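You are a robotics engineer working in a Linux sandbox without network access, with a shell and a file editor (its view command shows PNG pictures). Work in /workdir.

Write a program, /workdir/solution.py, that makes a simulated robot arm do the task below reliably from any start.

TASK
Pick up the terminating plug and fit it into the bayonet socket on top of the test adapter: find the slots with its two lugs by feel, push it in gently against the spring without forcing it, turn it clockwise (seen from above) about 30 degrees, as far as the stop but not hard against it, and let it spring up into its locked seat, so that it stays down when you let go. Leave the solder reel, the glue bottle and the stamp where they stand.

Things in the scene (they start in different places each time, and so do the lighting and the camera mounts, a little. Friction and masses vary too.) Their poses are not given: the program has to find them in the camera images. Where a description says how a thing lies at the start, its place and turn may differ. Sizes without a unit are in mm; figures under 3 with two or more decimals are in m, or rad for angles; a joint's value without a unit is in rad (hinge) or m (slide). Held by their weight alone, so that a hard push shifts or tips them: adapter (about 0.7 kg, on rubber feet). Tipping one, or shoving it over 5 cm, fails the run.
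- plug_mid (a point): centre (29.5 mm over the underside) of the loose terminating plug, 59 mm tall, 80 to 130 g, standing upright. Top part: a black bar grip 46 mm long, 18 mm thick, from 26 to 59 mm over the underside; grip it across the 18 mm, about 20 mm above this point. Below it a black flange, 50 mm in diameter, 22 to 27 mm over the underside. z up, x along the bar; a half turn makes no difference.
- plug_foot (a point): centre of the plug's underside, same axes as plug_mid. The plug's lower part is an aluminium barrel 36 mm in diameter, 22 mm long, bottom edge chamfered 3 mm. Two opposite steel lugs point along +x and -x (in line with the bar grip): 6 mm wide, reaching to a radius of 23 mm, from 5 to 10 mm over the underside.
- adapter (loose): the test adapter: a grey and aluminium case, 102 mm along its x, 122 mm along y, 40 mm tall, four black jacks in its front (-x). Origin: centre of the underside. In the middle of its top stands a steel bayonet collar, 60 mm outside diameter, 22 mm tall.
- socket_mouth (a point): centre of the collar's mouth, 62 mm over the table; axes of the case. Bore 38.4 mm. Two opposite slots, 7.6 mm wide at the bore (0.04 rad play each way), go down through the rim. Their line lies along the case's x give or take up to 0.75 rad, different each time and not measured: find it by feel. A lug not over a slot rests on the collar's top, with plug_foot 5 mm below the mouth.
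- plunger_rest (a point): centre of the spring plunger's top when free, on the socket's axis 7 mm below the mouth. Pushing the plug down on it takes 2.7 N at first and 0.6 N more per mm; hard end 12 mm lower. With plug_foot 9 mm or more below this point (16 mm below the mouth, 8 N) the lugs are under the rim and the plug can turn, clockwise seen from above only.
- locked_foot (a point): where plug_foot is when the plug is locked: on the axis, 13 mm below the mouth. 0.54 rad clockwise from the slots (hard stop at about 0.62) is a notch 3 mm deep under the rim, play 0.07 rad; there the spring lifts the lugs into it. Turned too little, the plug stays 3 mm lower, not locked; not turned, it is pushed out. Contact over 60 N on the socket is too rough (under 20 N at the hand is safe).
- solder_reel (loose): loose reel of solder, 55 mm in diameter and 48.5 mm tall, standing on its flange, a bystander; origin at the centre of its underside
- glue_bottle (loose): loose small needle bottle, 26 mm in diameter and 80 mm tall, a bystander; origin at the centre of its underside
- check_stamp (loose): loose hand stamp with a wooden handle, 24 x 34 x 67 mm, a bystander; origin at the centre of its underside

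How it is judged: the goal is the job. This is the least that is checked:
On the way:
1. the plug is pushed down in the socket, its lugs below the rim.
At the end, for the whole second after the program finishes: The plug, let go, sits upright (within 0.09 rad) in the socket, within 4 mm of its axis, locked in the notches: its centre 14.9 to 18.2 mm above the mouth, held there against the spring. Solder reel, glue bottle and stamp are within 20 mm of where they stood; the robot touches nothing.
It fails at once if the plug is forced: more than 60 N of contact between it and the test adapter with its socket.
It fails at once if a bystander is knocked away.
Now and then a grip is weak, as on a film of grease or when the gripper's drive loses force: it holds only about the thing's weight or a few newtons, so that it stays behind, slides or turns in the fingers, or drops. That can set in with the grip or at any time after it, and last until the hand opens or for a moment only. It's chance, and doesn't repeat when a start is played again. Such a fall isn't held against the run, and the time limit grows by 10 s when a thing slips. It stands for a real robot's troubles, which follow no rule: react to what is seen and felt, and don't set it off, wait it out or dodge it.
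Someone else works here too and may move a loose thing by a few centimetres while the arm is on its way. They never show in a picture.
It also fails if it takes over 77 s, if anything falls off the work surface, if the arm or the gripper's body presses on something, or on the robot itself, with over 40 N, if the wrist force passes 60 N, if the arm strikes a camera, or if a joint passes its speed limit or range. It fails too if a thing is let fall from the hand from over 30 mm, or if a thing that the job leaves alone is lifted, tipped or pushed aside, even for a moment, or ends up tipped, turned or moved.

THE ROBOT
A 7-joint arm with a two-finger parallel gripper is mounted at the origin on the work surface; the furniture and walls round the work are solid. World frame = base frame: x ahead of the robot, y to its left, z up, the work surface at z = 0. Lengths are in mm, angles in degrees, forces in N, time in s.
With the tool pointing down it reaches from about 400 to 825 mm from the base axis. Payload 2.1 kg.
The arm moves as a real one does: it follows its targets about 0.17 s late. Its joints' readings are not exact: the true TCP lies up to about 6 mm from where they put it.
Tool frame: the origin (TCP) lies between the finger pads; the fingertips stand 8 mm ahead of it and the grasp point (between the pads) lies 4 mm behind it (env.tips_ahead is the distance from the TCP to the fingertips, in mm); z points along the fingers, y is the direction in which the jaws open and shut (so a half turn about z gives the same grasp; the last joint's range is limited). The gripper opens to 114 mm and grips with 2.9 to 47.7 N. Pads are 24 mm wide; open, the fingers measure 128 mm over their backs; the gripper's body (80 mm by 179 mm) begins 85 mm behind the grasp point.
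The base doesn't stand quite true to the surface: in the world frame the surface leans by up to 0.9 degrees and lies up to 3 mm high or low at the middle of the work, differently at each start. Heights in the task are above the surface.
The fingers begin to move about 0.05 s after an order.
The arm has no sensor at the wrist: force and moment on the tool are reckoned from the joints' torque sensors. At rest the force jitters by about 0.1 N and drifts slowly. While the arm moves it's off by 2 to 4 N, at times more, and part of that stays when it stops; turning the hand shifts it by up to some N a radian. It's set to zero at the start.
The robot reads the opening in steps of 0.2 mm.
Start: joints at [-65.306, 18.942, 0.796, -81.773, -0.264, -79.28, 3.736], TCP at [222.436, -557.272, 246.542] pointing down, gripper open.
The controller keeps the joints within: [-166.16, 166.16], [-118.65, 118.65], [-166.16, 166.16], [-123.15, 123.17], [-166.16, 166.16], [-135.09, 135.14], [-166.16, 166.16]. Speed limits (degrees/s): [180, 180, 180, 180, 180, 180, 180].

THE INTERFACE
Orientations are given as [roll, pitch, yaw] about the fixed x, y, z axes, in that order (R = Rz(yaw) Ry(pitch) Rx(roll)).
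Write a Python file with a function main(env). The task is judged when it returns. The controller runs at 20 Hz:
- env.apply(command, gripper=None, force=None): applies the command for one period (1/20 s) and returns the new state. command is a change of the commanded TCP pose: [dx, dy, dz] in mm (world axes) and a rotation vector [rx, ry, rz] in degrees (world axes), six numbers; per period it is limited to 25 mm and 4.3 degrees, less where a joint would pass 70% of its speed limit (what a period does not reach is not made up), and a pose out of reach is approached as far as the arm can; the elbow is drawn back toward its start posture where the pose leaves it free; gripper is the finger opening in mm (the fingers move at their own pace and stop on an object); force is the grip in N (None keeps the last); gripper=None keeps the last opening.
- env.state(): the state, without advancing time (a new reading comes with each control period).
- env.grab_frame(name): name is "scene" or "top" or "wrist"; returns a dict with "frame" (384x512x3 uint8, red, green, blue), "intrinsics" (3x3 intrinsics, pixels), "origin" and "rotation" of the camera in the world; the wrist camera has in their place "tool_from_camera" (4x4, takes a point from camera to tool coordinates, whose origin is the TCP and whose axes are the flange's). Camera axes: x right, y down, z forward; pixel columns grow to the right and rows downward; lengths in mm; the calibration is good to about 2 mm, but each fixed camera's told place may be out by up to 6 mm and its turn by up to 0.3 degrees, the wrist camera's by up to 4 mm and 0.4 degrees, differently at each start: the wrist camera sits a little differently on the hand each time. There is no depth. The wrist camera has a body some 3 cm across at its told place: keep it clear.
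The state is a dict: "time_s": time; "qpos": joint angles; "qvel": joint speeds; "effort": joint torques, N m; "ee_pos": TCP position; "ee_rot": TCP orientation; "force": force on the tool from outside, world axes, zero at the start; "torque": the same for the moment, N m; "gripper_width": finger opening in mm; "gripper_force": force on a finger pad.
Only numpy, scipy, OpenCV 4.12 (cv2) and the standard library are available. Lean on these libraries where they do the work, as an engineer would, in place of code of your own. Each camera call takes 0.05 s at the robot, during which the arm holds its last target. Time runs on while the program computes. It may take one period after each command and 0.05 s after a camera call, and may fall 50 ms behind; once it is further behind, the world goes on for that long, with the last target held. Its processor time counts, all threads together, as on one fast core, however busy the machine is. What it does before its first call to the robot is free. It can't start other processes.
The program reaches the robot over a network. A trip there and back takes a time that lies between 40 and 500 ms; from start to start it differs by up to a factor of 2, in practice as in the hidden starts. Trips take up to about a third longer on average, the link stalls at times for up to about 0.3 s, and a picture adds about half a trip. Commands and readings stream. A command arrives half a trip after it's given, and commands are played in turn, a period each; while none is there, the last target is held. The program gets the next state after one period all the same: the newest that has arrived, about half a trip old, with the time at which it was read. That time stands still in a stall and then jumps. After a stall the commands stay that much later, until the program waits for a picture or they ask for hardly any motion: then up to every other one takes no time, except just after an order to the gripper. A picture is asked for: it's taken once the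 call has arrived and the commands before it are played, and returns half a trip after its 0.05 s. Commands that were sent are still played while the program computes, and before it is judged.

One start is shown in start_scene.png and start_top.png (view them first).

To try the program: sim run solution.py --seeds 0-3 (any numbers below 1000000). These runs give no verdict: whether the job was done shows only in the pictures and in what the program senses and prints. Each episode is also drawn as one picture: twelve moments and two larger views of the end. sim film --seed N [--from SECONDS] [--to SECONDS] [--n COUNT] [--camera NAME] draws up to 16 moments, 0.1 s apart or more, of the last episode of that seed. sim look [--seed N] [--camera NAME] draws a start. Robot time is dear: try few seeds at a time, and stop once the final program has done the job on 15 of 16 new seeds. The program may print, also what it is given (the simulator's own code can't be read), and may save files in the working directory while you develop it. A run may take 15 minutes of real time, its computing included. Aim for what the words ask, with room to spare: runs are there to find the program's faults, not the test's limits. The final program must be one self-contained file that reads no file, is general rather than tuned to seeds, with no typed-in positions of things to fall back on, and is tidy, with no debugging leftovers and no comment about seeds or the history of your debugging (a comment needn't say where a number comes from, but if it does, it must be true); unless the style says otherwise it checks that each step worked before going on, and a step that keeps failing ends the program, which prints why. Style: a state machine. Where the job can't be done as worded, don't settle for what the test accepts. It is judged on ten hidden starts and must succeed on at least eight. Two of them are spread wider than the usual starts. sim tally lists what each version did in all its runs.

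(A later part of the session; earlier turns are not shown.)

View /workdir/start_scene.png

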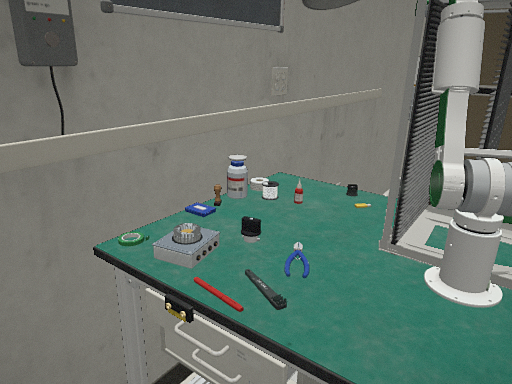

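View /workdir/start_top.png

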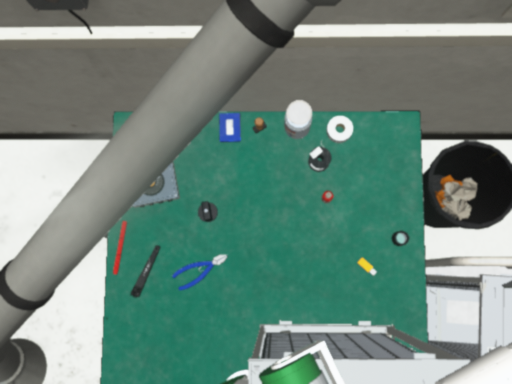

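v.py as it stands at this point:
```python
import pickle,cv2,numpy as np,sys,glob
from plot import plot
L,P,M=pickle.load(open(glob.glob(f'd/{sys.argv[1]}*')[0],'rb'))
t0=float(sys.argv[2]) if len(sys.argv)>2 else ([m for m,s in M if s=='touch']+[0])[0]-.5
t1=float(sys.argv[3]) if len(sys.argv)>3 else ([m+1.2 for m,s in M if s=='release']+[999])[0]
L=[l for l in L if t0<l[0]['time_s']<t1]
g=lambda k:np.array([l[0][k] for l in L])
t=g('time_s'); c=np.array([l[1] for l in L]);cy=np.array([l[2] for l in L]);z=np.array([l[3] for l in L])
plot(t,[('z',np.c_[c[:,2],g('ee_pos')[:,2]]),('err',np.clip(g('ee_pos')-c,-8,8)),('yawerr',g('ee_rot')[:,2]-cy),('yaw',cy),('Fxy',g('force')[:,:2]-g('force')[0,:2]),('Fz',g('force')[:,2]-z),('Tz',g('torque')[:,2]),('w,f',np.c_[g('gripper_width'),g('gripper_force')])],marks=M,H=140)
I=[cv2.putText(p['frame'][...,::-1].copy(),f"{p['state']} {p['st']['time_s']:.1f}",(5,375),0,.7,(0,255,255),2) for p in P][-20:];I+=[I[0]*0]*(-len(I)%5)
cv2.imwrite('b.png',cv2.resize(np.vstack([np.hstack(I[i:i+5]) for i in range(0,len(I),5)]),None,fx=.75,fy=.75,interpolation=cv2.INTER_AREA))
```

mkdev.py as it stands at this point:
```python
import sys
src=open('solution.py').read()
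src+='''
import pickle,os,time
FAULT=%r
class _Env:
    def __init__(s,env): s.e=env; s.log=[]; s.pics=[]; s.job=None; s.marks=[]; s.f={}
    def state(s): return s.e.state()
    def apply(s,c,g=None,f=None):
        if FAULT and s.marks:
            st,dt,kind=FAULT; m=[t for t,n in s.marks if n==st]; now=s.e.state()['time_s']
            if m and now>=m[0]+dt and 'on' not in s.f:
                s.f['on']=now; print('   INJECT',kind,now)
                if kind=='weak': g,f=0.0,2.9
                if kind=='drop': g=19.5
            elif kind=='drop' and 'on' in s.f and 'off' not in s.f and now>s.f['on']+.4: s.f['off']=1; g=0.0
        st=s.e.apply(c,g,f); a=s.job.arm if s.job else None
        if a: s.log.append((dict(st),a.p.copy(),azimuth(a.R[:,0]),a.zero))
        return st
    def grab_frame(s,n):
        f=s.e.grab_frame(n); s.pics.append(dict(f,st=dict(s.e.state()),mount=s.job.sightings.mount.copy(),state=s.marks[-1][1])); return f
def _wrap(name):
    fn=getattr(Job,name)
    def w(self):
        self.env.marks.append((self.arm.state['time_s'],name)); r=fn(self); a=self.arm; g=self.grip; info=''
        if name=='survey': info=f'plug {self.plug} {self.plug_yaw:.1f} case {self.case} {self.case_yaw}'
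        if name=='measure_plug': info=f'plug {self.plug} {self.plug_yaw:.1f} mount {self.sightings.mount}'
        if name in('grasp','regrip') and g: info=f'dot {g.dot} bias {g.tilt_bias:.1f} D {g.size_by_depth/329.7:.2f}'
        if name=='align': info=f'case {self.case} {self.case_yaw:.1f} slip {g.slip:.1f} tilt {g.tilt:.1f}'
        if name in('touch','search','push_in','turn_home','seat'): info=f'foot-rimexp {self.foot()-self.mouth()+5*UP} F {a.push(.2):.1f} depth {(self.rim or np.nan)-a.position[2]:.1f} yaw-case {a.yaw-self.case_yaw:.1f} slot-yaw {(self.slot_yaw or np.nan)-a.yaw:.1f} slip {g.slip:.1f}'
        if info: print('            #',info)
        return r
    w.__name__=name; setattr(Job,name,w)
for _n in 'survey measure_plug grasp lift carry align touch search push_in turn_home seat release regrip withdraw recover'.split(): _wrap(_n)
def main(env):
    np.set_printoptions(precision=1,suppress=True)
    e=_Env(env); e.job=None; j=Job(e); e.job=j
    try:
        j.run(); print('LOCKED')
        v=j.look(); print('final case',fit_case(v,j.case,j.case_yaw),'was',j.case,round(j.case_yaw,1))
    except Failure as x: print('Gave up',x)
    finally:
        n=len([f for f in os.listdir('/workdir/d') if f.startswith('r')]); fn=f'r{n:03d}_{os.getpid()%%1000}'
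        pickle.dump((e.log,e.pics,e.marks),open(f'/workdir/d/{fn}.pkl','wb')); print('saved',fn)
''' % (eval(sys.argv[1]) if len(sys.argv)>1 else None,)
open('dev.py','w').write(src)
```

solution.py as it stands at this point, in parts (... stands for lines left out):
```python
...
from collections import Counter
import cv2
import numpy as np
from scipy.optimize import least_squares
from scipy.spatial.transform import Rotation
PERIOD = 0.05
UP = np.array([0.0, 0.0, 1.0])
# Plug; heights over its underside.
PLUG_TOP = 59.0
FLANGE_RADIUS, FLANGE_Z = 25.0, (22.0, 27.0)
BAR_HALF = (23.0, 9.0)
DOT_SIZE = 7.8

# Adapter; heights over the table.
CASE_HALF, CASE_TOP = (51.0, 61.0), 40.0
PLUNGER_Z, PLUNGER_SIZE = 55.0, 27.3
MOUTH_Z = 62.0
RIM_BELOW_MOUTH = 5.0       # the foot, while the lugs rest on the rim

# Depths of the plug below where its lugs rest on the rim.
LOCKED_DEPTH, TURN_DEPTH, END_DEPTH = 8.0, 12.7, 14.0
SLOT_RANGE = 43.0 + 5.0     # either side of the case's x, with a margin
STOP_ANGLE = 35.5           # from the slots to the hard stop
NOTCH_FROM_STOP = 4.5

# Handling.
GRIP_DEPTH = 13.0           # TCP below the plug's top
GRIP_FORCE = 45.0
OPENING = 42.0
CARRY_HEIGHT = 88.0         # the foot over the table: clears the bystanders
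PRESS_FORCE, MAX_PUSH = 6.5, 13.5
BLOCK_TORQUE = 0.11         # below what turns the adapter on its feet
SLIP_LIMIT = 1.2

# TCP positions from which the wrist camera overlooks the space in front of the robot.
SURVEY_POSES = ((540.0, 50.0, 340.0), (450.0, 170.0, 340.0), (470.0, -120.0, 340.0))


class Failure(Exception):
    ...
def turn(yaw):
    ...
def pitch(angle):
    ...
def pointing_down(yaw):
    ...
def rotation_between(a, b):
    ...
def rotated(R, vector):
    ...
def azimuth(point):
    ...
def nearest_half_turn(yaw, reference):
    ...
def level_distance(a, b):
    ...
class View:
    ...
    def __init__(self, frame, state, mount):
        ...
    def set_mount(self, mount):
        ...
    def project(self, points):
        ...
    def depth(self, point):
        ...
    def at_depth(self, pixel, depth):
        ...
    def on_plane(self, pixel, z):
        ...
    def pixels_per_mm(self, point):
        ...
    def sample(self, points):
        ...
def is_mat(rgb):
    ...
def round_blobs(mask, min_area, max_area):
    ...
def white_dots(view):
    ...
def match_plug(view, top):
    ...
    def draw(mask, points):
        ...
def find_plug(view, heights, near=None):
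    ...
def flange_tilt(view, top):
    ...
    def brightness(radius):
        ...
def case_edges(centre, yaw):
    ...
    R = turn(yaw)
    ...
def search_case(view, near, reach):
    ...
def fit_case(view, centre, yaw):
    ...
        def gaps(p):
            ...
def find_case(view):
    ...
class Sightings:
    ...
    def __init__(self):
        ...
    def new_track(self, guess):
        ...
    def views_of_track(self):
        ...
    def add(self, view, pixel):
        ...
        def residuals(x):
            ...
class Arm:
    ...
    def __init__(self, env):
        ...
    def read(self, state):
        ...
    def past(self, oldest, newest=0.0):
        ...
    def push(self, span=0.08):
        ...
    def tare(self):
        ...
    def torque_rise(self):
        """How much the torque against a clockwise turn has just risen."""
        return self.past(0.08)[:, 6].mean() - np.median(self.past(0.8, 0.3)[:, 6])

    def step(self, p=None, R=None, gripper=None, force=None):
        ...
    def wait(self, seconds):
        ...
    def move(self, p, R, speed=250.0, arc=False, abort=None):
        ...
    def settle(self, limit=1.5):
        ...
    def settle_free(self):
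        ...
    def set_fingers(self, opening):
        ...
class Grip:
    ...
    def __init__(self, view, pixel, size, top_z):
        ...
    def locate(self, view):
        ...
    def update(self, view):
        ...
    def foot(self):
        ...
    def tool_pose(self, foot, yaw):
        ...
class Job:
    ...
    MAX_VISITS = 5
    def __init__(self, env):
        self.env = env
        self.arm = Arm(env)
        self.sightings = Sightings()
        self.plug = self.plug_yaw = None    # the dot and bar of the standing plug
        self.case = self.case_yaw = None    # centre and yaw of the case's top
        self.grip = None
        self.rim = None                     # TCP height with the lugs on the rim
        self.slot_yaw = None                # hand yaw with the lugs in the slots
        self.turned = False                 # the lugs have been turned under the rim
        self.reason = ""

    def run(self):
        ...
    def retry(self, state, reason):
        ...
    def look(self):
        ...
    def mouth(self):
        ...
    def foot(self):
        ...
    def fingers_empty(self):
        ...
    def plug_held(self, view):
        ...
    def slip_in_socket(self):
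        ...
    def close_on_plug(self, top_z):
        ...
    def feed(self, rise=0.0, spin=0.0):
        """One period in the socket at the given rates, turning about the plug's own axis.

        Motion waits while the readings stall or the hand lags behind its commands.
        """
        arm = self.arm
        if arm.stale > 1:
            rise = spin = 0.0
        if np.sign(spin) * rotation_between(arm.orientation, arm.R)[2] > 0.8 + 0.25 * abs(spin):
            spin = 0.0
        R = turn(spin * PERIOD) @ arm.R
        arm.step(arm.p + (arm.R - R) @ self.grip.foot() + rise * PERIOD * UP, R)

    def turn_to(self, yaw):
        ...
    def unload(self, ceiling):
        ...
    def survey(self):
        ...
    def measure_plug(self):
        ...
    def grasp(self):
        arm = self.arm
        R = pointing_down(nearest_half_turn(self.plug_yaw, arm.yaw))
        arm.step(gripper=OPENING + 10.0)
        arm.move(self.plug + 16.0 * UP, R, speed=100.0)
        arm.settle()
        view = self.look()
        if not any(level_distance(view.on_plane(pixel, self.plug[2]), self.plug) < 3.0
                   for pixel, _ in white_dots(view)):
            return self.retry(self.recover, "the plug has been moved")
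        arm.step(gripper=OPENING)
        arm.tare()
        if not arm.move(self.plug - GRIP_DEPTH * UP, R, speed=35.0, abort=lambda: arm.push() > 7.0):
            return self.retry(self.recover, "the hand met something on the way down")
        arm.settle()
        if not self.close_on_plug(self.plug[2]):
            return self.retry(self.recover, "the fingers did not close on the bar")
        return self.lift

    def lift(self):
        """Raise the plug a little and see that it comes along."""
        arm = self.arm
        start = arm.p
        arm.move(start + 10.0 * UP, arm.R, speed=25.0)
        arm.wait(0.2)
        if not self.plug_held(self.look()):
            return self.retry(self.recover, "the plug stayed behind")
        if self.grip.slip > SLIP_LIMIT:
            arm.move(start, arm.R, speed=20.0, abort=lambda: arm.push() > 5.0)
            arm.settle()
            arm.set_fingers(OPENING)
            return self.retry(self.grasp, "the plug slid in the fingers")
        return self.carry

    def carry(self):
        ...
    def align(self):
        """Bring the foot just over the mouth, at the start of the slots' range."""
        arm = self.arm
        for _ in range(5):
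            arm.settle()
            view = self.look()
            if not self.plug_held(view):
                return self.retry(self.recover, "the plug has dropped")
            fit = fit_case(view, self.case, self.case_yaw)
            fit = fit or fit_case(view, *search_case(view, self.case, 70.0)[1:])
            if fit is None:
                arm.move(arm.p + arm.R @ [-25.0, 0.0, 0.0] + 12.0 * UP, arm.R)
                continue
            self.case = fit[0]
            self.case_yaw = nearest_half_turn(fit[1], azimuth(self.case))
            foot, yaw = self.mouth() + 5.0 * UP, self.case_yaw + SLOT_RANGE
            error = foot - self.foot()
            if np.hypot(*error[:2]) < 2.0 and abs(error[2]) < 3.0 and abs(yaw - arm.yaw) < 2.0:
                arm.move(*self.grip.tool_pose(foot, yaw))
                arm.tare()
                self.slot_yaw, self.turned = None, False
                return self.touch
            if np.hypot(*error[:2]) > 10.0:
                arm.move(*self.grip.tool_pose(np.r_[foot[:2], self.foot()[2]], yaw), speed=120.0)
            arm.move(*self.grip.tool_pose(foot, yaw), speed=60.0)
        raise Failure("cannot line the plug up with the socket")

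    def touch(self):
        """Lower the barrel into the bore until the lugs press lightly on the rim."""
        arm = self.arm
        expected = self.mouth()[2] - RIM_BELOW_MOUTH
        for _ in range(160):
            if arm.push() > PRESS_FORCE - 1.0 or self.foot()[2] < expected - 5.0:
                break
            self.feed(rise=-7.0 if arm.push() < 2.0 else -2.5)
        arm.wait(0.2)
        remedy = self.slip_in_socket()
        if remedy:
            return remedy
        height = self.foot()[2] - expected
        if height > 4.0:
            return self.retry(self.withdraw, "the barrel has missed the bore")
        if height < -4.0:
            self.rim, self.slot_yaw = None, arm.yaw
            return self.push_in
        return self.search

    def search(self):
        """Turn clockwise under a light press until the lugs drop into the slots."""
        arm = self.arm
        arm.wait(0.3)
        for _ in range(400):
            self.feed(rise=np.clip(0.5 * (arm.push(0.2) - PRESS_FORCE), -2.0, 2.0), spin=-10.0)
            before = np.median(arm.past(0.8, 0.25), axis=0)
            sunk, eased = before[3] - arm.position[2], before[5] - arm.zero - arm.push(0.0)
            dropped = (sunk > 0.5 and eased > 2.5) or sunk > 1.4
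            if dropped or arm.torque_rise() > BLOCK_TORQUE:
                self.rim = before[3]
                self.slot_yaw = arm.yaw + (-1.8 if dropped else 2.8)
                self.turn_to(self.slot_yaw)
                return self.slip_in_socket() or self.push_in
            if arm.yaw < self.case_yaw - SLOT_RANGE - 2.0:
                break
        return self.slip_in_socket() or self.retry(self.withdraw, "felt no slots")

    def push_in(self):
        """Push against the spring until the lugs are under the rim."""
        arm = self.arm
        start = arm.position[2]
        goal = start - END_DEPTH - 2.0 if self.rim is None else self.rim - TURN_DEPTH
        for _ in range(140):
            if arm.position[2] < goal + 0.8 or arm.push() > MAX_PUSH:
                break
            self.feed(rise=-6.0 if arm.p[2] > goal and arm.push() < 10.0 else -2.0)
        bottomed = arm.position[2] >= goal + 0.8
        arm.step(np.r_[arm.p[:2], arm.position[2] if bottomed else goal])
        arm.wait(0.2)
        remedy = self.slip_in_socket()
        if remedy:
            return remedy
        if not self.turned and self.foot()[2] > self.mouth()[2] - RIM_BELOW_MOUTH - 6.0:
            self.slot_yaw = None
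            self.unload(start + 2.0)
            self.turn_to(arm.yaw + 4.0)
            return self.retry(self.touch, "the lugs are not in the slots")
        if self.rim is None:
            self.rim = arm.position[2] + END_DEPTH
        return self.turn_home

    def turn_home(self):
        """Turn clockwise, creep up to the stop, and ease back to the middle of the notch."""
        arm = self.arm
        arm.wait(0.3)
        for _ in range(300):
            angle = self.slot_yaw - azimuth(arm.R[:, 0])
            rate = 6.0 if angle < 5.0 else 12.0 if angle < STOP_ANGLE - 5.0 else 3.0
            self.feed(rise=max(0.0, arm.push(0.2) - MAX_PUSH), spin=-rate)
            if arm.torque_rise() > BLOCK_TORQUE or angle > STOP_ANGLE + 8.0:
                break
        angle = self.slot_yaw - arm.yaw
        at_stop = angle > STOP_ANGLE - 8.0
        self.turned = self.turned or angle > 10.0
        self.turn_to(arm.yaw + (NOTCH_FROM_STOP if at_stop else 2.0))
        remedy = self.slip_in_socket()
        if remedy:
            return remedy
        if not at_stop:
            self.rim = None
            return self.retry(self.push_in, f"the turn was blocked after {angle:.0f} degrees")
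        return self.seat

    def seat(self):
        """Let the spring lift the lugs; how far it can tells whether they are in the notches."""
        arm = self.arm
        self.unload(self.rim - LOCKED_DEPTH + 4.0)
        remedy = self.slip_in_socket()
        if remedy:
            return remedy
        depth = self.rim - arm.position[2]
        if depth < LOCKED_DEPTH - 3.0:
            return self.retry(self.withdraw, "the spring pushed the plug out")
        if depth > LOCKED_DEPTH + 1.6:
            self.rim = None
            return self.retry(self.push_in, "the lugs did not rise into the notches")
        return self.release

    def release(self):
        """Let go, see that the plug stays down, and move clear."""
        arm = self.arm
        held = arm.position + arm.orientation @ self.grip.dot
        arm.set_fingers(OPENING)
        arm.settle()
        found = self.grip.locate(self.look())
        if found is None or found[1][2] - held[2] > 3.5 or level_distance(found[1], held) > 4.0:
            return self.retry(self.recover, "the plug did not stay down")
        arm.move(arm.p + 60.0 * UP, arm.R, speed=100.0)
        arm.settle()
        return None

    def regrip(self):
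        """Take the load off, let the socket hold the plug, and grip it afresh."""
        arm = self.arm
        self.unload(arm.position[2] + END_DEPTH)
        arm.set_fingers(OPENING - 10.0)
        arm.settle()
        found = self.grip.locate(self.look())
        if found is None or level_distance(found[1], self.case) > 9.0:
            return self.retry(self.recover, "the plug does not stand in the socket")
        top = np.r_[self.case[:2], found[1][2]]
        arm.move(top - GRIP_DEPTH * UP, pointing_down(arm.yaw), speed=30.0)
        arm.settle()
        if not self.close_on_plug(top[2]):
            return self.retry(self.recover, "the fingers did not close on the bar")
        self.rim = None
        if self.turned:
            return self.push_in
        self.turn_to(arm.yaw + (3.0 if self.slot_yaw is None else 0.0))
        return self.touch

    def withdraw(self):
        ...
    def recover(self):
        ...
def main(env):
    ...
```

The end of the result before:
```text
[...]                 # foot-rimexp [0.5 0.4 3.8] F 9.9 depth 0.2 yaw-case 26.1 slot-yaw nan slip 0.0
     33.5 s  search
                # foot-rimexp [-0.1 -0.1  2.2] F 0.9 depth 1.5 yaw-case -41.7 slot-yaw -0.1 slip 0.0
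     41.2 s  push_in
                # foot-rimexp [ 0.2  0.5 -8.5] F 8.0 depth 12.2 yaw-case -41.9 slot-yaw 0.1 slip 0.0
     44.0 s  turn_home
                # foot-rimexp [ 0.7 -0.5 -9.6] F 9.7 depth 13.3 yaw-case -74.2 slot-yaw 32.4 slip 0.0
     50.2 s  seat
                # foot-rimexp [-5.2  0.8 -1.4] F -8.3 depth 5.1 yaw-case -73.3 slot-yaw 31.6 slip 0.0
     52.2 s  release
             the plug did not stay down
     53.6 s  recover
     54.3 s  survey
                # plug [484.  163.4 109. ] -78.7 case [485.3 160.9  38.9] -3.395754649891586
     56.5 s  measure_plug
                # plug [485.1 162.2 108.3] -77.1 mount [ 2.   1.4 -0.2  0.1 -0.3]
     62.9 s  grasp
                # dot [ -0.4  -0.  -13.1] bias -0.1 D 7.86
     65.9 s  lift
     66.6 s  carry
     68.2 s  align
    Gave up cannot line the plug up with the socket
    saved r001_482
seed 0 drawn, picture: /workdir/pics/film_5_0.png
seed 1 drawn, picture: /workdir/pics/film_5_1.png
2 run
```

```bash
cd /workdir; python3 v.py r001; cp a.png a1.png; cp b.png b1.png; python3 v.py r000
```

View /workdir/a.png

View /workdir/a1.png

View /workdir/b1.png

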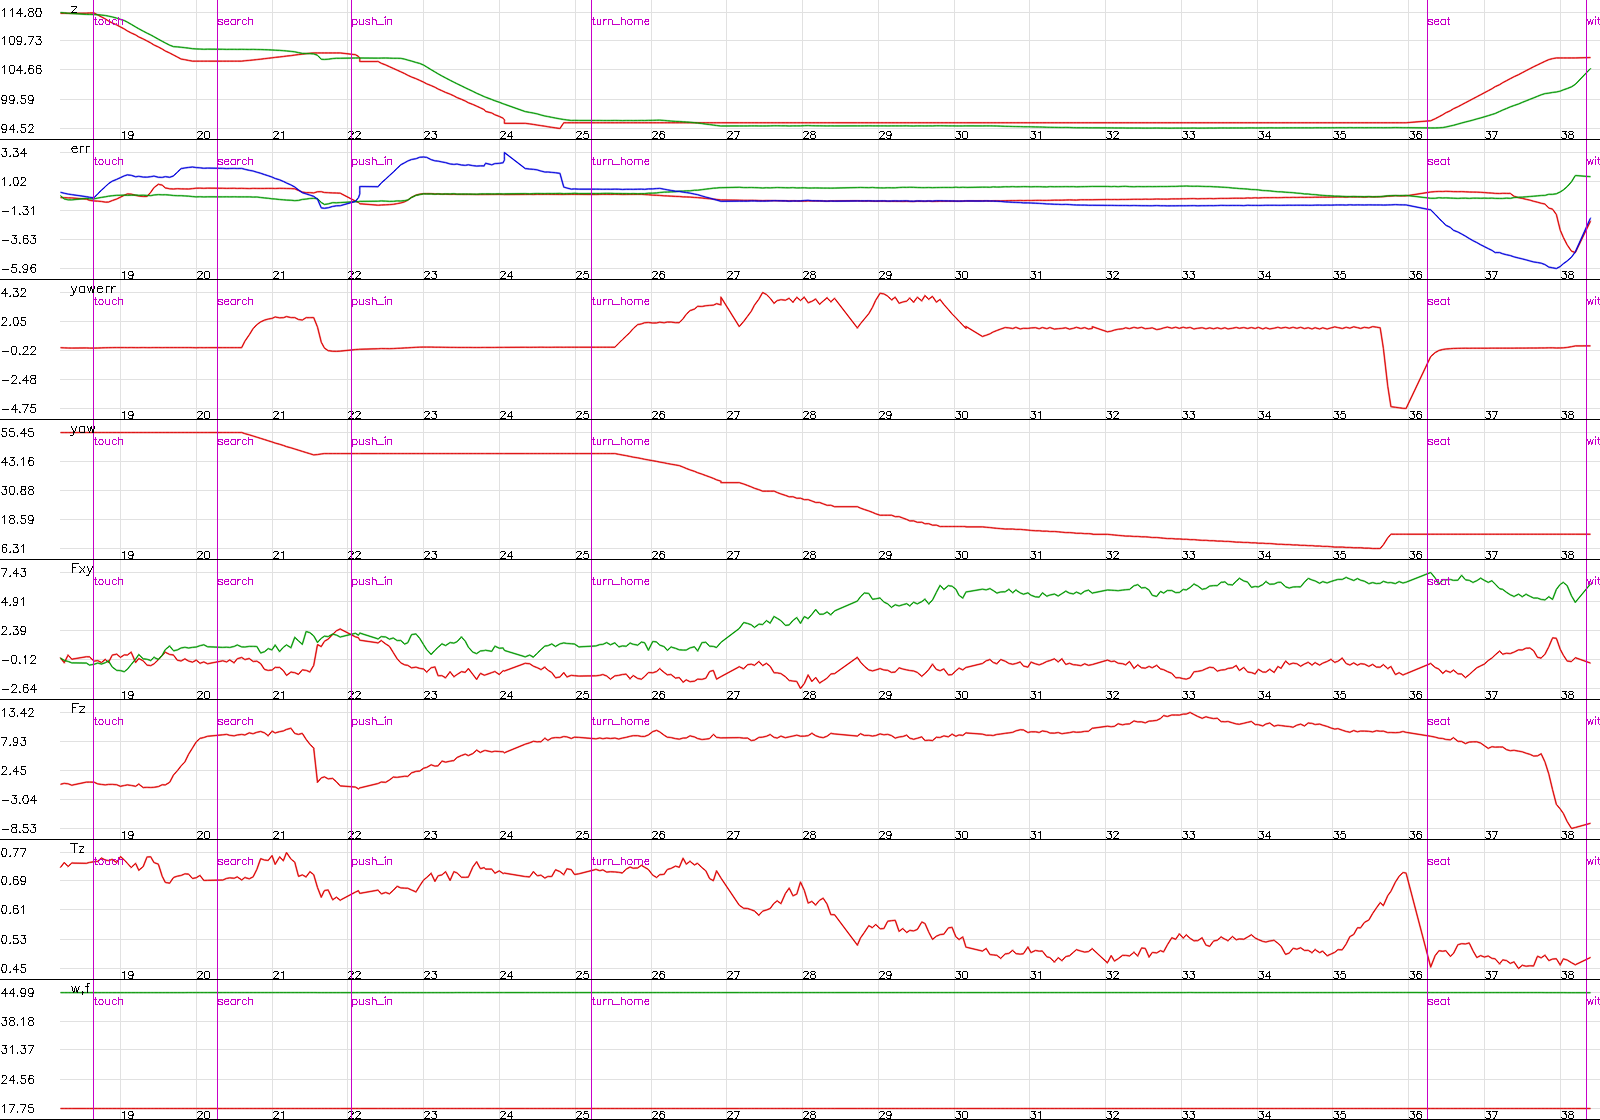

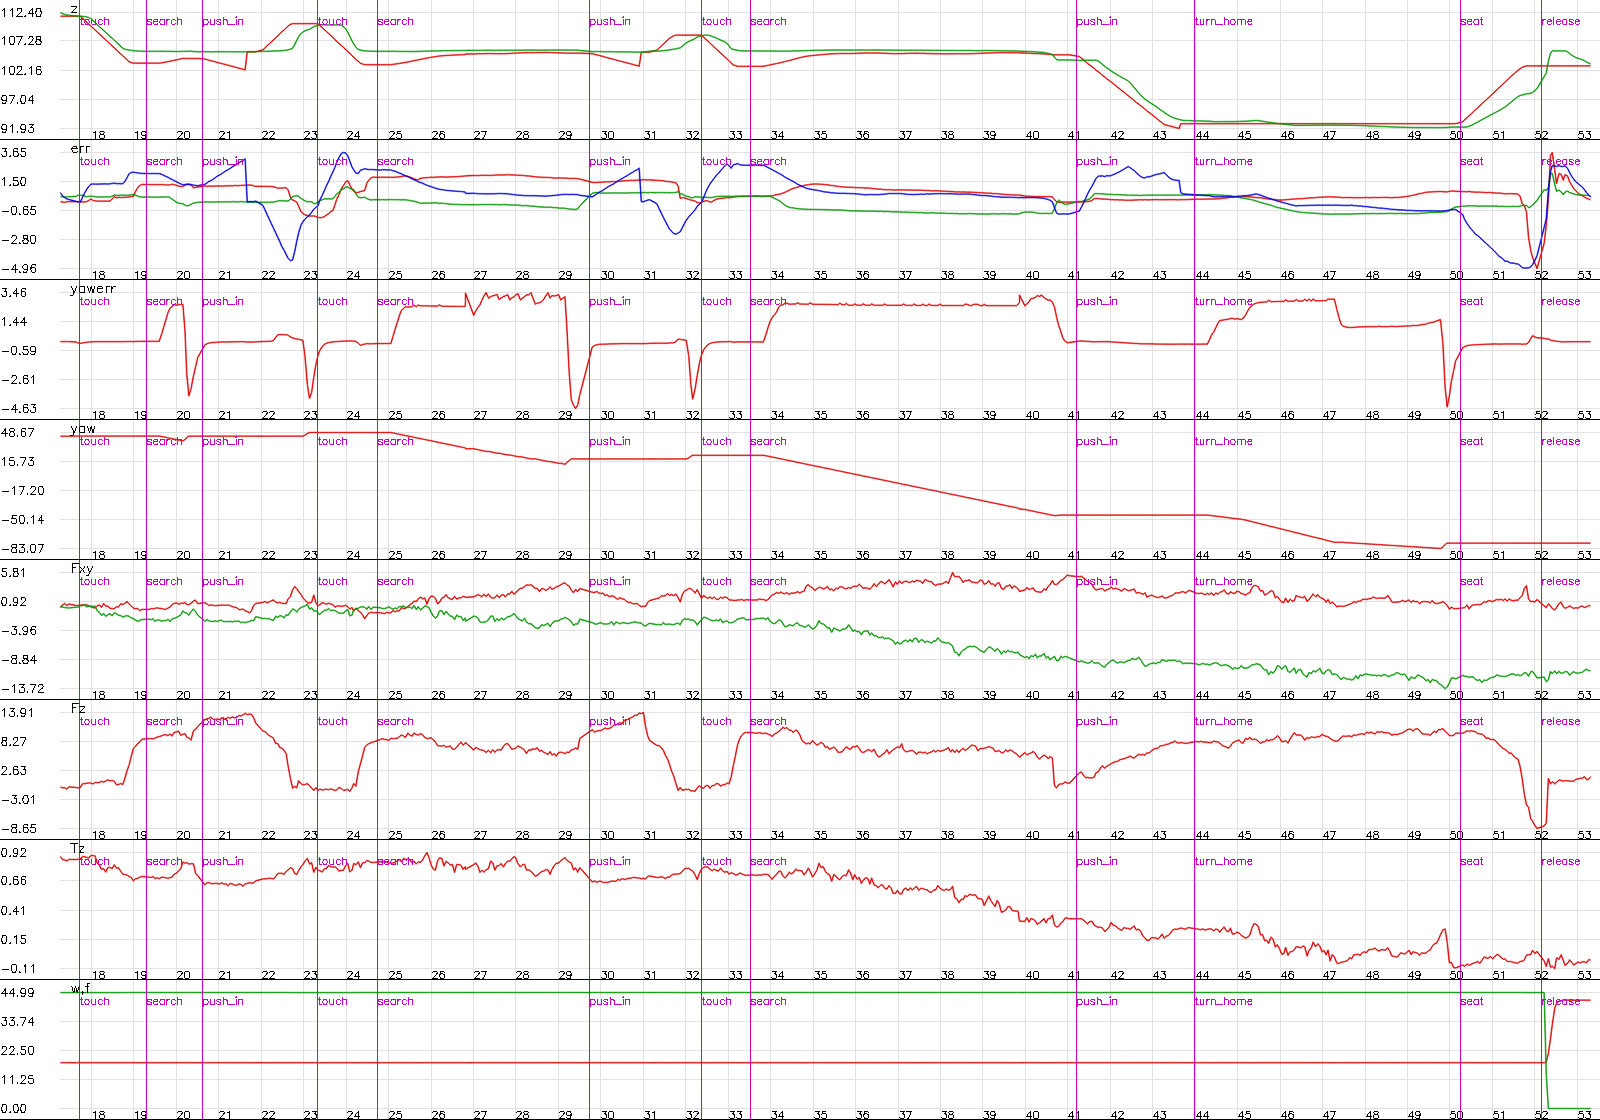

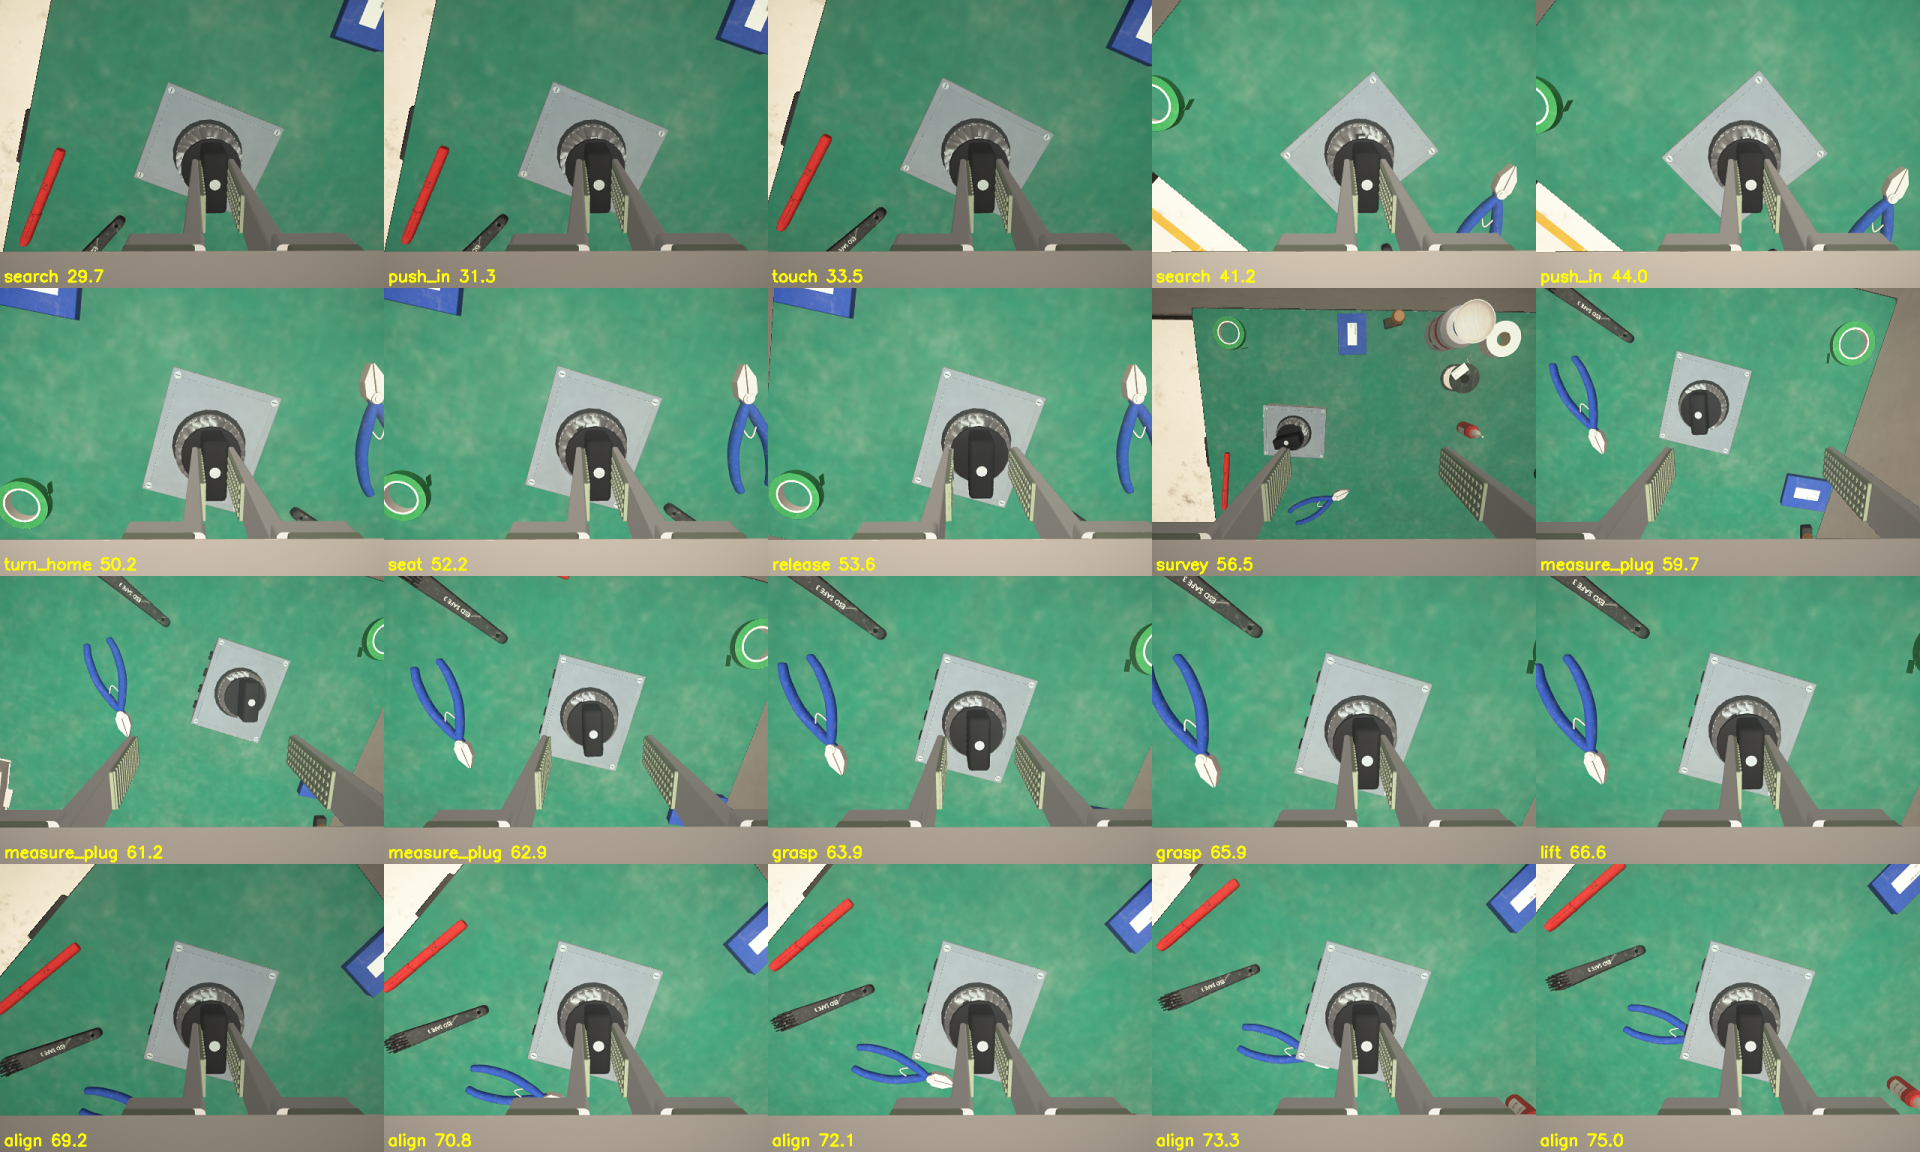

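```bash
cd /workdir; cat > t2.py <<'E'
import pickle,glob,solution as S
from solution import *
np.set_printoptions(precision=2,suppress=True,linewidth=200)
for half in ((51,61),(50.2,60.2),(50,60)):
  S.CASE_HALF=half; print(half)
  for r,c,y in (('r000',[556.7,-9.9,42],7.5),('r001',[485.3,160.9,39],-3.4)):
    P=pickle.load(open(glob.glob(f'd/{r}*')[0],'rb'))[1]
    m=[p['mount'] for p in P if p['state']=='grasp'][0]
    for p in P:
        if p['st']['time_s']>65: break
        v=View(p,p['st'],m);f=fit_case(v,np.array(c),y)
        if f: print('  ',r,p['state'],round(p['st']['ee_rot'][2]),(v.origin-c).round(),f[0],round(f[1],2))
E
python3 t2.py | sed -n 1,60p
```

```text
(51, 61)
   r000 measure_plug 18 [-30. 158. 286.] [556.27 -10.59  40.12] 7.34
   r000 align 54 [ 21.  69. 262.] [556.54 -10.14  41.72] 7.46
   r000 align 55 [ 23.  69. 243.] [556.71  -9.89  41.93] 7.45
   r000 touch 55 [ 24.  69. 237.] [556.8   -9.9   41.97] 7.39
   r000 search 46 [ 34.  64. 236.] [555.86 -10.24  41.55] 7.61
   r000 push_in 47 [ 34.  65. 225.] [555.54 -10.28  41.64] 7.67
   r000 turn_home 11 [ 66.  33. 223.] [554.57  -9.68  41.39] 8.57
   r001 align 45 [ 38.  67. 266.] [485.28 161.08  38.91] -3.52
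   r001 align 45 [ 39.  62. 244.] [485.27 160.92  38.87] -3.38
   r001 touch 45 [ 40.  62. 238.] [485.26 160.96  38.86] -3.44
   r001 search 44 [ 40.  62. 237.] [485.25 160.96  38.75] -3.11
   r001 push_in 45 [ 40.  62. 237.] [485.2  160.96  38.71] -3.46
   r001 touch 49 [ 36.  64. 238.] [485.31 161.23  38.97] -3.47
   r001 search 18 [ 64.  38. 238.] [484.78 161.16  38.8 ] -3.2
   r001 push_in 19 [ 64.  39. 238.] [484.83 161.11  38.86] -3.52
   r001 touch 23 [ 60.  43. 238.] [484.98 161.08  38.83] -3.51
   r001 search -45 [ 62. -39. 236.] [484.83 161.76  38.66] -3.73
   r001 push_in -45 [ 62. -39. 225.] [485.03 161.62  38.86] -3.78
   r001 turn_home -78 [ 32. -66. 224.] [485.33 161.83  38.91] -3.28
   r001 seat -77 [ 30. -64. 232.] [480.64 163.02  41.33] -3.03
   r001 release -77 [ 32. -65. 235.] [484.5  162.93  39.01] -3.23
   r001 measure_plug 101 [ 21.  59. 335.] [484.66 162.5   38.92] -3.04
   r001 measure_plug 104 [-77.  35. 336.] [484.12 162.36  38.44] -3.1
   r001 measure_plug 101 [-30.  68. 285.] [484.88 161.65  37.36] -3.02
   r001 grasp 103 [-32.  67. 256.] [484.77 162.1   38.05] -3.02
(50.2, 60.2)
   r000 measure_plug 18 [-30. 158. 286.] [555.79  -7.94  44.64] 7.36
   r000 align 54 [ 21.  69. 262.] [556.86  -8.93  45.79] 7.48
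   r000 align 55 [ 23.  69. 243.] [557.05  -8.65  45.74] 7.44
   r000 touch 55 [ 24.  69. 237.] [557.15  -8.65  45.69] 7.38
   r000 search 46 [ 34.  64. 236.] [556.38  -9.34  44.96] 7.64
   r000 push_in 47 [ 34.  65. 225.] [556.06  -9.36  44.89] 7.7
   r000 turn_home 11 [ 66.  33. 223.] [555.33  -9.26  44.33] 8.58
   r001 align 45 [ 38.  67. 266.] [485.87 162.26  43.01] -3.55
   r001 align 45 [ 39.  62. 244.] [485.84 161.81  42.33] -3.43
   r001 touch 45 [ 40.  62. 238.] [485.83 161.81  42.22] -3.44
   r001 search 44 [ 40.  62. 237.] [485.82 161.79  42.18] -3.08
   r001 push_in 45 [ 40.  62. 237.] [485.78 161.79  42.16] -3.41
   r001 touch 49 [ 36.  64. 238.] [485.86 162.4   42.86] -3.52
   r001 search 18 [ 64.  38. 238.] [485.5  161.67  41.94] -3.13
   r001 push_in 19 [ 64.  39. 238.] [485.54 161.62  41.96] -3.51
   r001 touch 23 [ 60.  43. 238.] [485.62 161.64  41.93] -3.49
   r001 search -45 [ 62. -39. 236.] [485.6  161.18  41.9 ] -3.76
   r001 push_in -45 [ 62. -39. 225.] [485.71 161.12  41.83] -3.76
   r001 turn_home -78 [ 32. -66. 224.] [485.8  160.89  42.06] -3.32
   r001 seat -77 [ 30. -64. 232.] [481.14 162.1   44.56] -3.11
   r001 release -77 [ 32. -65. 235.] [485.01 161.72  42.69] -3.23
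   r001 measure_plug 101 [ 21.  59. 335.] [484.96 163.31  43.69] -3.05
   r001 measure_plug 104 [-77.  35. 336.] [483.3  162.8   42.72] -3.07
   r001 measure_plug 101 [-30.  68. 285.] [484.42 162.85  41.83] -3.02
   r001 grasp 103 [-32.  67. 256.] [484.3  163.03  41.76] -3.02
(50, 60)
   r000 measure_plug 18 [-30. 158. 286.] [555.66  -7.23  45.77] 7.38
   r000 align 54 [ 21.  69. 262.] [556.94  -8.62  46.81] 7.48
   r000 align 55 [ 23.  69. 243.] [557.14  -8.34  46.68] 7.45
   r000 touch 55 [ 24.  69. 237.] [557.24  -8.35  46.61] 7.38
   r000 search 46 [ 34.  64. 236.] [556.51  -9.11  45.82] 7.65
   r000 push_in 47 [ 34.  65. 225.] [556.19  -9.14  45.71] 7.72
   r000 turn_home 11 [ 66.  33. 223.] [555.53  -9.15  45.07] 8.59
```

```bash
cd /workdir; cat > ed.py <<'E'
import re
s=open('solution.py').read()
def rep(a,b):
    global s
    assert s.count(a)==1,(s.count(a),a); s=s.replace(a,b)
def meth(name,body):
    global s
    m=re.search(r'    def %s\(self.*?(?=\n    def |\n    # [A-Z]|\n\n\n)'%name,s,re.S); assert m,name
    s=s[:m.start()]+body.strip('\n')+('' if s[m.end():].startswith('\n\n\n') else '\n')+s[m.end():]
def save(): open('solution.py','w').write(s)
E
cat > e1.py <<'E'
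import ed
from ed import rep,meth,save
rep("CASE_HALF, CASE_TOP = (51.0, 61.0), 40.0","CASE_HALF, CASE_TOP = (50.6, 60.6), 38.0    # the top's outline as the camera sees it")
rep("NOTCH_FROM_STOP = 4.5","NOTCH_FROM_STOP = 3.5")
rep("BLOCK_TORQUE = 0.11         # below what turns the adapter on its feet","STOP_TORQUE = 0.1           # well below what turns the adapter on its feet")
rep("self.past(0.8, 0.3)[:, 6]","self.past(1.1, 0.4)[:, 6]")
rep("> 0.8 + 0.25 * abs(spin)","> 1.2 + 0.25 * abs(spin)")
meth('unload','''
    def ease_up(self, ceiling, rate):
        """Follow the spring up to `ceiling`, or until the plug stops rising, without pulling."""
        arm = self.arm
        for _ in range(140):
            if arm.push() < 3.2 or arm.position[2] > ceiling:
                break
            self.feed(rise=rate if arm.p[2] < ceiling + 3.0 else 0.3 * rate)
        arm.step(np.r_[arm.p[:2], arm.position[2]])
        arm.wait(0.2)
''')
rep('''        return self.lift
''','''        if level_distance(self.plug, self.case) < 8.0:
            return self.resume()
        return self.lift
''')
rep('''    # States.
''','''    def depth(self):
        """How far the plug is below where its lugs would rest on the rim, going by the pictures."""
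        return self.mouth()[2] - RIM_BELOW_MOUTH - self.foot()[2]

    def resume(self):
        """The state to go on with after a fresh grip on a plug that stands in the socket."""
        self.rim = None
        self.arm.tare()
        self.turned = self.turned and self.depth() > 5.0
        if self.turned:
            self.arm.zero -= SEAT_FORCE
            return self.push_in
        return self.touch

    # States.
'''.replace('''        self.arm.tare()
''','').replace('''            self.arm.zero -= SEAT_FORCE
''',''))
meth('touch','''
    def touch(self):
        """Lower the barrel into the bore until the lugs press lightly on the rim."""
        arm = self.arm
        for _ in range(160):
            if arm.push() > PRESS_FORCE - 2.0 or self.depth() > 4.5:
                break
            self.feed(rise=-7.0 if arm.push() < 2.0 else -2.5)
        arm.wait(0.2)
        remedy = self.slip_in_socket()
        if remedy:
            return remedy
        if self.depth() < -3.2:
            return self.retry(self.withdraw, "the barrel has missed the bore")
        if self.depth() > 3.5:
            self.rim, self.slot_yaw = None, arm.yaw
            return self.push_in
        return self.search
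''')
meth('search','''
    def search(self):
        """Turn clockwise under a light press until the lugs drop into the slots."""
        arm = self.arm
        arm.wait(0.2)
        start = arm.position[2]
        for _ in range(400):
            self.feed(rise=np.clip(0.5 * (arm.push(0.2) - PRESS_FORCE), -2.0, 1.0), spin=-10.0)
            before = np.median(arm.past(0.8, 0.25), axis=0)
            sunk, eased = before[3] - arm.position[2], before[5] - arm.zero - arm.push(0.0)
            dropped = (sunk > 0.5 and eased > 2.5) or sunk > 1.4
            if dropped or arm.position[2] < start - 2.5:
                self.rim = before[3] if dropped else None
                self.slot_yaw = arm.yaw + (-2.0 if dropped else 2.0)
                self.turn_to(self.slot_yaw)
                return self.slip_in_socket() or self.push_in
            if arm.yaw < self.case_yaw - SLOT_RANGE - 2.0:
                break
        return self.slip_in_socket() or self.retry(self.withdraw, "felt no slots")
''')
rep('''        if not self.turned and self.foot()[2] > self.mouth()[2] - RIM_BELOW_MOUTH - 6.0:
            self.slot_yaw = None
            self.unload(start + 2.0)
            self.turn_to(arm.yaw + 4.0)
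            return self.retry(self.touch, "the lugs are not in the slots")
''','''        if not self.turned and self.depth() < 6.0:
            self.slot_yaw = None
            self.turn_to(arm.yaw + 6.0)
            return self.retry(self.search, "the lugs are not in the slots")
''')
rep('''            rate = 6.0 if angle < 5.0 else 12.0 if angle < STOP_ANGLE - 5.0 else 3.0
            self.feed(rise=max(0.0, arm.push(0.2) - MAX_PUSH), spin=-rate)
            if arm.torque_rise() > BLOCK_TORQUE or angle > STOP_ANGLE + 8.0:
                break
''','''            rate = 6.0 if angle < 5.0 else 12.0 if angle < STOP_ANGLE - 3.5 else 3.0
            self.feed(rise=max(0.0, arm.push(0.2) - MAX_PUSH + 1.5), spin=-rate)
            creeping = self.slot_yaw - arm.yaw > STOP_ANGLE - 3.5
            if arm.torque_rise() > STOP_TORQUE * (1.0 if creeping else 1.8) or angle > STOP_ANGLE + 9.0:
                break
''')
meth('seat','''
    def seat(self):
        """Let the spring lift the lugs: only in the notches can they rise above the rim's underside."""
        arm = self.arm
        self.ease_up(self.rim - LOCKED_DEPTH - 1.2, 4.0)
        remedy = self.slip_in_socket()
        if remedy:
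            return remedy
        if self.rim - arm.position[2] > LOCKED_DEPTH + 1.6:
            self.rim = None
            return self.retry(self.push_in, "the lugs did not rise into the notches")
        return self.release
''')
rep('''        self.unload(arm.position[2] + END_DEPTH)
''','''        if not self.turned:
            self.ease_up(arm.position[2] + END_DEPTH, 7.0)
''')
rep('''        self.rim = None
        if self.turned:
            return self.push_in
        self.turn_to(arm.yaw + (3.0 if self.slot_yaw is None else 0.0))
        return self.touch
''','''        return self.resume()
''')
rep('''        held = arm.position + arm.orientation @ self.grip.dot
        arm.set_fingers(OPENING)''','''        locked = np.r_[self.case[:2], self.rim - LOCKED_DEPTH - self.grip.dot[2]]
        arm.set_fingers(OPENING)''')
rep("found[1][2] - held[2] > 3.5 or level_distance(found[1], held) > 4.0","abs(found[1][2] - locked[2]) > 3.5 or level_distance(found[1], locked) > 8.0")
rep('''        arm.move(start + 10.0 * UP, arm.R, speed=25.0)
''','''        arm.tare()
        if not arm.move(start + 10.0 * UP, arm.R, speed=25.0, abort=lambda: arm.push() < -6.0):
            return self.retry(self.recover, "the plug is caught on something")
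''')
save()
E
python3 e1.py; sed -i "s/        if info: print/        if name=='release':\n            v=View(self.env.pics[-1],self.env.pics[-1]['st'],self.sightings.mount);q=g.locate(v);info=f'dot-locked {q and q[1]-np.r_[self.case[:2],self.rim-8-g.dot[2]]}'\n        if info: print/" mkdev.py; python3 mkdev.py; sim run dev.py --seeds 2-5
```

```text
seed 2: ran (40.13 s, 0.08 s of it while the program computed)
  peaks (forces smoothed over 0.04 s; joint_speed as a share of its limit): {'wrist_N': 12.4, 'joint_speed': 0.54}; upsets: ['plug was moved 19 mm at 5.4 s']
  printed:
      0.0 s  survey
                # plug [468.  217.9  59. ] -37.7 case [472.1   5.8  38. ] -18.0
      4.3 s  measure_plug
                # plug [488.  208.7  62.1] -37.2 mount [ 3.2 -0.6  0.1  0.1 -0.3]
     10.1 s  grasp
                # dot [  0.2   0.3 -13.1] bias -1.4 D 7.83
     13.2 s  lift
     13.9 s  carry
     15.9 s  align
                # case [476.9   6.9  38.7] -15.9 slip 0.0 tilt 0.0
     18.1 s  touch
                # foot-rimexp [ 0.9 -0.2  0.3] F 10.6 depth nan yaw-case 48.0 slot-yaw nan slip 0.0
     20.4 s  search
                # foot-rimexp [-0.8 -0.5 -0.4] F 0.3 depth 0.5 yaw-case 13.0 slot-yaw 0.0 slip 0.0
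     24.6 s  push_in
                # foot-rimexp [  0.6   0.3 -12.2] F 9.5 depth 12.3 yaw-case 13.0 slot-yaw -0.0 slip 0.0
     27.6 s  turn_home
                # foot-rimexp [ -0.   -0.4 -13.4] F 9.0 depth 13.5 yaw-case -20.8 slot-yaw 33.7 slip 0.0
     34.1 s  seat
                # foot-rimexp [ 0.  -0.4 -9. ] F 5.4 depth 9.1 yaw-case -20.4 slot-yaw 33.4 slip 0.0
     36.5 s  release
                # dot-locked [-0.2 -0.6  0.2]
    LOCKED
    final case (array([476.1,   6.8,  38.5]), np.float64(-16.08074537841154)) was [476.9   6.9  38.7] -15.9
    saved r003_604
seed 3: ran (74.68 s, 0.43 s of it while the program computed)
  peaks (forces smoothed over 0.04 s; joint_speed as a share of its limit): {'wrist_N': 10.32, 'joint_speed': 0.46}; upsets: ['plug was moved 25 mm at 4.6 s']
  printed:
      0.0 s  survey
                # plug [530.9  90.3  59. ] -63.7 case [510.9 230.4  38. ] -12.0
      3.9 s  measure_plug
             the plug is not where it was seen
                # plug [519.  109.6  56.5] -59.8 mount [ 0.1  0.5 -0.   0.  -0. ]
      8.2 s  recover
      9.3 s  survey
                # plug [518.5 111.5  59. ] -62.7 case [511. 228.  38.] -12.0
     10.9 s  measure_plug
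             the plug is not where it was seen
                # plug [519.5 110.2  59.3] -58.6 mount [ 0.1  0.5 -0.   0.  -0. ]
     15.2 s  recover
     16.2 s  survey
                # plug [518.7 111.6  59. ] -61.9 case [511.1 230.1  38. ] -12.0
     17.9 s  measure_plug
             the plug is not where it was seen
                # plug [519.4 110.2  59.4] -58.7 mount [ 0.1  0.4 -0.   0.  -0. ]
     22.1 s  recover
     23.1 s  survey
                # plug [518.7 111.7  59. ] -61.9 case [513.1 228.2  38. ] -15.0
     24.8 s  measure_plug
             the plug is not where it was seen
                # plug [518.8 112.   59. ] -62.0 mount [ 0.1  0.4 -0.   0.  -0. ]
     29.3 s  recover
     30.3 s  survey
                # plug [518.6 111.6  59. ] -62.3 case [511.1 230.2  38. ] -12.0
     32.4 s  measure_plug
                # plug [519.2 111.6  58.7] -61.6 mount [ 0.1  0.4  0.   0.  -0.3]
     38.6 s  grasp
                # dot [ -0.1   1.2 -12.8] bias -0.4 D 7.83
     41.7 s  lift
     42.5 s  carry
     45.1 s  align
                # case [512.2 228.5  40. ] -12.1 slip 0.0 tilt 0.0
     48.1 s  touch
                # foot-rimexp [-0.  -0.4 -1.6] F 9.1 depth nan yaw-case 48.0 slot-yaw nan slip 0.0
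     50.5 s  search
                # foot-rimexp [-0.8 -0.  -2.9] F 0.8 depth 1.2 yaw-case -33.5 slot-yaw 0.0 slip 0.0
     59.4 s  push_in
                # foot-rimexp [  1.3  -0.1 -13.9] F 10.3 depth 12.2 yaw-case -33.5 slot-yaw 0.0 slip 0.0
     62.7 s  turn_home
                # foot-rimexp [  1.1   0.2 -14.8] F 9.9 depth 13.1 yaw-case -67.5 slot-yaw 34.1 slip 0.0
     68.6 s  seat
                # foot-rimexp [  1.    0.2 -10.6] F 6.3 depth 9.0 yaw-case -67.3 slot-yaw 33.8 slip 0.0
     70.8 s  release
                # dot-locked [0.8 0.1 0.5]
    LOCKED
    final case (array([513.8, 229.4,  39.7]), np.float64(-12.075974140392859)) was [512.2 228.5  40. ] -12.1
    saved r005_603
seed 4: ran (41.3 s, 0.07 s of it while the program computed)
  peaks (forces smoothed over 0.04 s; joint_speed as a share of its limit): {'wrist_N': 9.33, 'joint_speed': 0.51}
  printed:
      0.0 s  survey
                # plug [656.4 168.9  59. ] -46.3 case [426.7 -23.4  38. ] -12.0
      3.8 s  measure_plug
                # plug [657.4 169.3  58.5] -47.2 mount [ 0.2 -0.1  0.  -0.  -0.1]
      9.9 s  grasp
                # dot [ -0.4   0.2 -13.1] bias -1.1 D 7.82
     13.6 s  lift
     14.3 s  carry
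     16.6 s  align
                # case [426.5 -23.   41.3] -11.6 slip 0.0 tilt 0.0
     19.2 s  touch
                # foot-rimexp [ 1.  -1.1 -1.6] F 9.4 depth nan yaw-case 47.7 slot-yaw nan slip 0.0
     21.5 s  search
                # foot-rimexp [-0.3 -0.6 -2.1] F -1.3 depth 0.5 yaw-case 2.7 slot-yaw 0.0 slip 0.0
     26.7 s  push_in
                # foot-rimexp [  1.1  -1.  -13.8] F 8.5 depth 12.1 yaw-case 2.4 slot-yaw 0.3 slip 0.0
     29.4 s  turn_home
                # foot-rimexp [  0.3  -1.2 -14.5] F 8.5 depth 12.8 yaw-case -31.0 slot-yaw 33.7 slip 0.0
     35.3 s  seat
                # foot-rimexp [ -0.1  -1.5 -10.5] F 4.7 depth 8.8 yaw-case -29.9 slot-yaw 32.6 slip 0.0
     37.5 s  release
                # dot-locked [ 1.  -1.6  2.1]
    LOCKED
    final case (array([426.3, -23.5,  41.1]), np.float64(-11.854747038345318)) was [426.5 -23.   41.3] -11.6
    saved r004_605
seed 5: ran (35.7 s, 0.13 s of it while the program computed)
  peaks (forces smoothed over 0.04 s; joint_speed as a share of its limit): {'wrist_N': 8.3, 'joint_speed': 0.47}
  printed:
      0.0 s  survey
                # plug [555.7 -50.8  59. ] -21.0 case [517.4 149.7  38. ] -18.0
      3.6 s  measure_plug
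                # plug [555.2 -50.3  58.4] -21.3 mount [-1.6 -0.9  0.  -0.2 -0.2]
     10.0 s  grasp
                # dot [  0.1   0.4 -12.7] bias -1.8 D 7.84
     13.2 s  lift
     13.9 s  carry
     15.8 s  align
                # case [515.5 150.5  40.4] -16.3 slip 0.0 tilt 0.0
     18.9 s  touch
                # foot-rimexp [ 0.6  0.  -0.8] F 8.7 depth nan yaw-case 48.2 slot-yaw nan slip 0.0
     21.2 s  search
                # foot-rimexp [-0.2 -0.2 -2.6] F 3.1 depth 1.8 yaw-case 43.3 slot-yaw 0.1 slip 0.0
     22.4 s  push_in
                # foot-rimexp [  1.4   0.4 -12.9] F 8.6 depth 12.1 yaw-case 43.4 slot-yaw -0.0 slip 0.0
     25.4 s  turn_home
                # foot-rimexp [  1.1   0.  -13.7] F 10.3 depth 12.9 yaw-case 13.3 slot-yaw 30.1 slip 0.0
     30.2 s  seat
                # foot-rimexp [ 1.1 -0.  -9.8] F 6.5 depth 9.0 yaw-case 13.6 slot-yaw 29.8 slip 0.0
     32.2 s  release
                # dot-locked [ 0.7 -0.3  0.6]
    LOCKED
    final case (array([514.3, 150.5,  39.7]), np.float64(-16.330386014150925)) was [515.5 150.5  40.4] -16.3
    saved r002_606
seed 2 drawn, picture: /workdir/pics/film_9_2.png
seed 3 drawn, picture: /workdir/pics/film_9_3.png
seed 4 drawn, picture: /workdir/pics/film_9_4.png
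seed 5 drawn, picture: /workdir/pics/film_9_5.png
4 run
```

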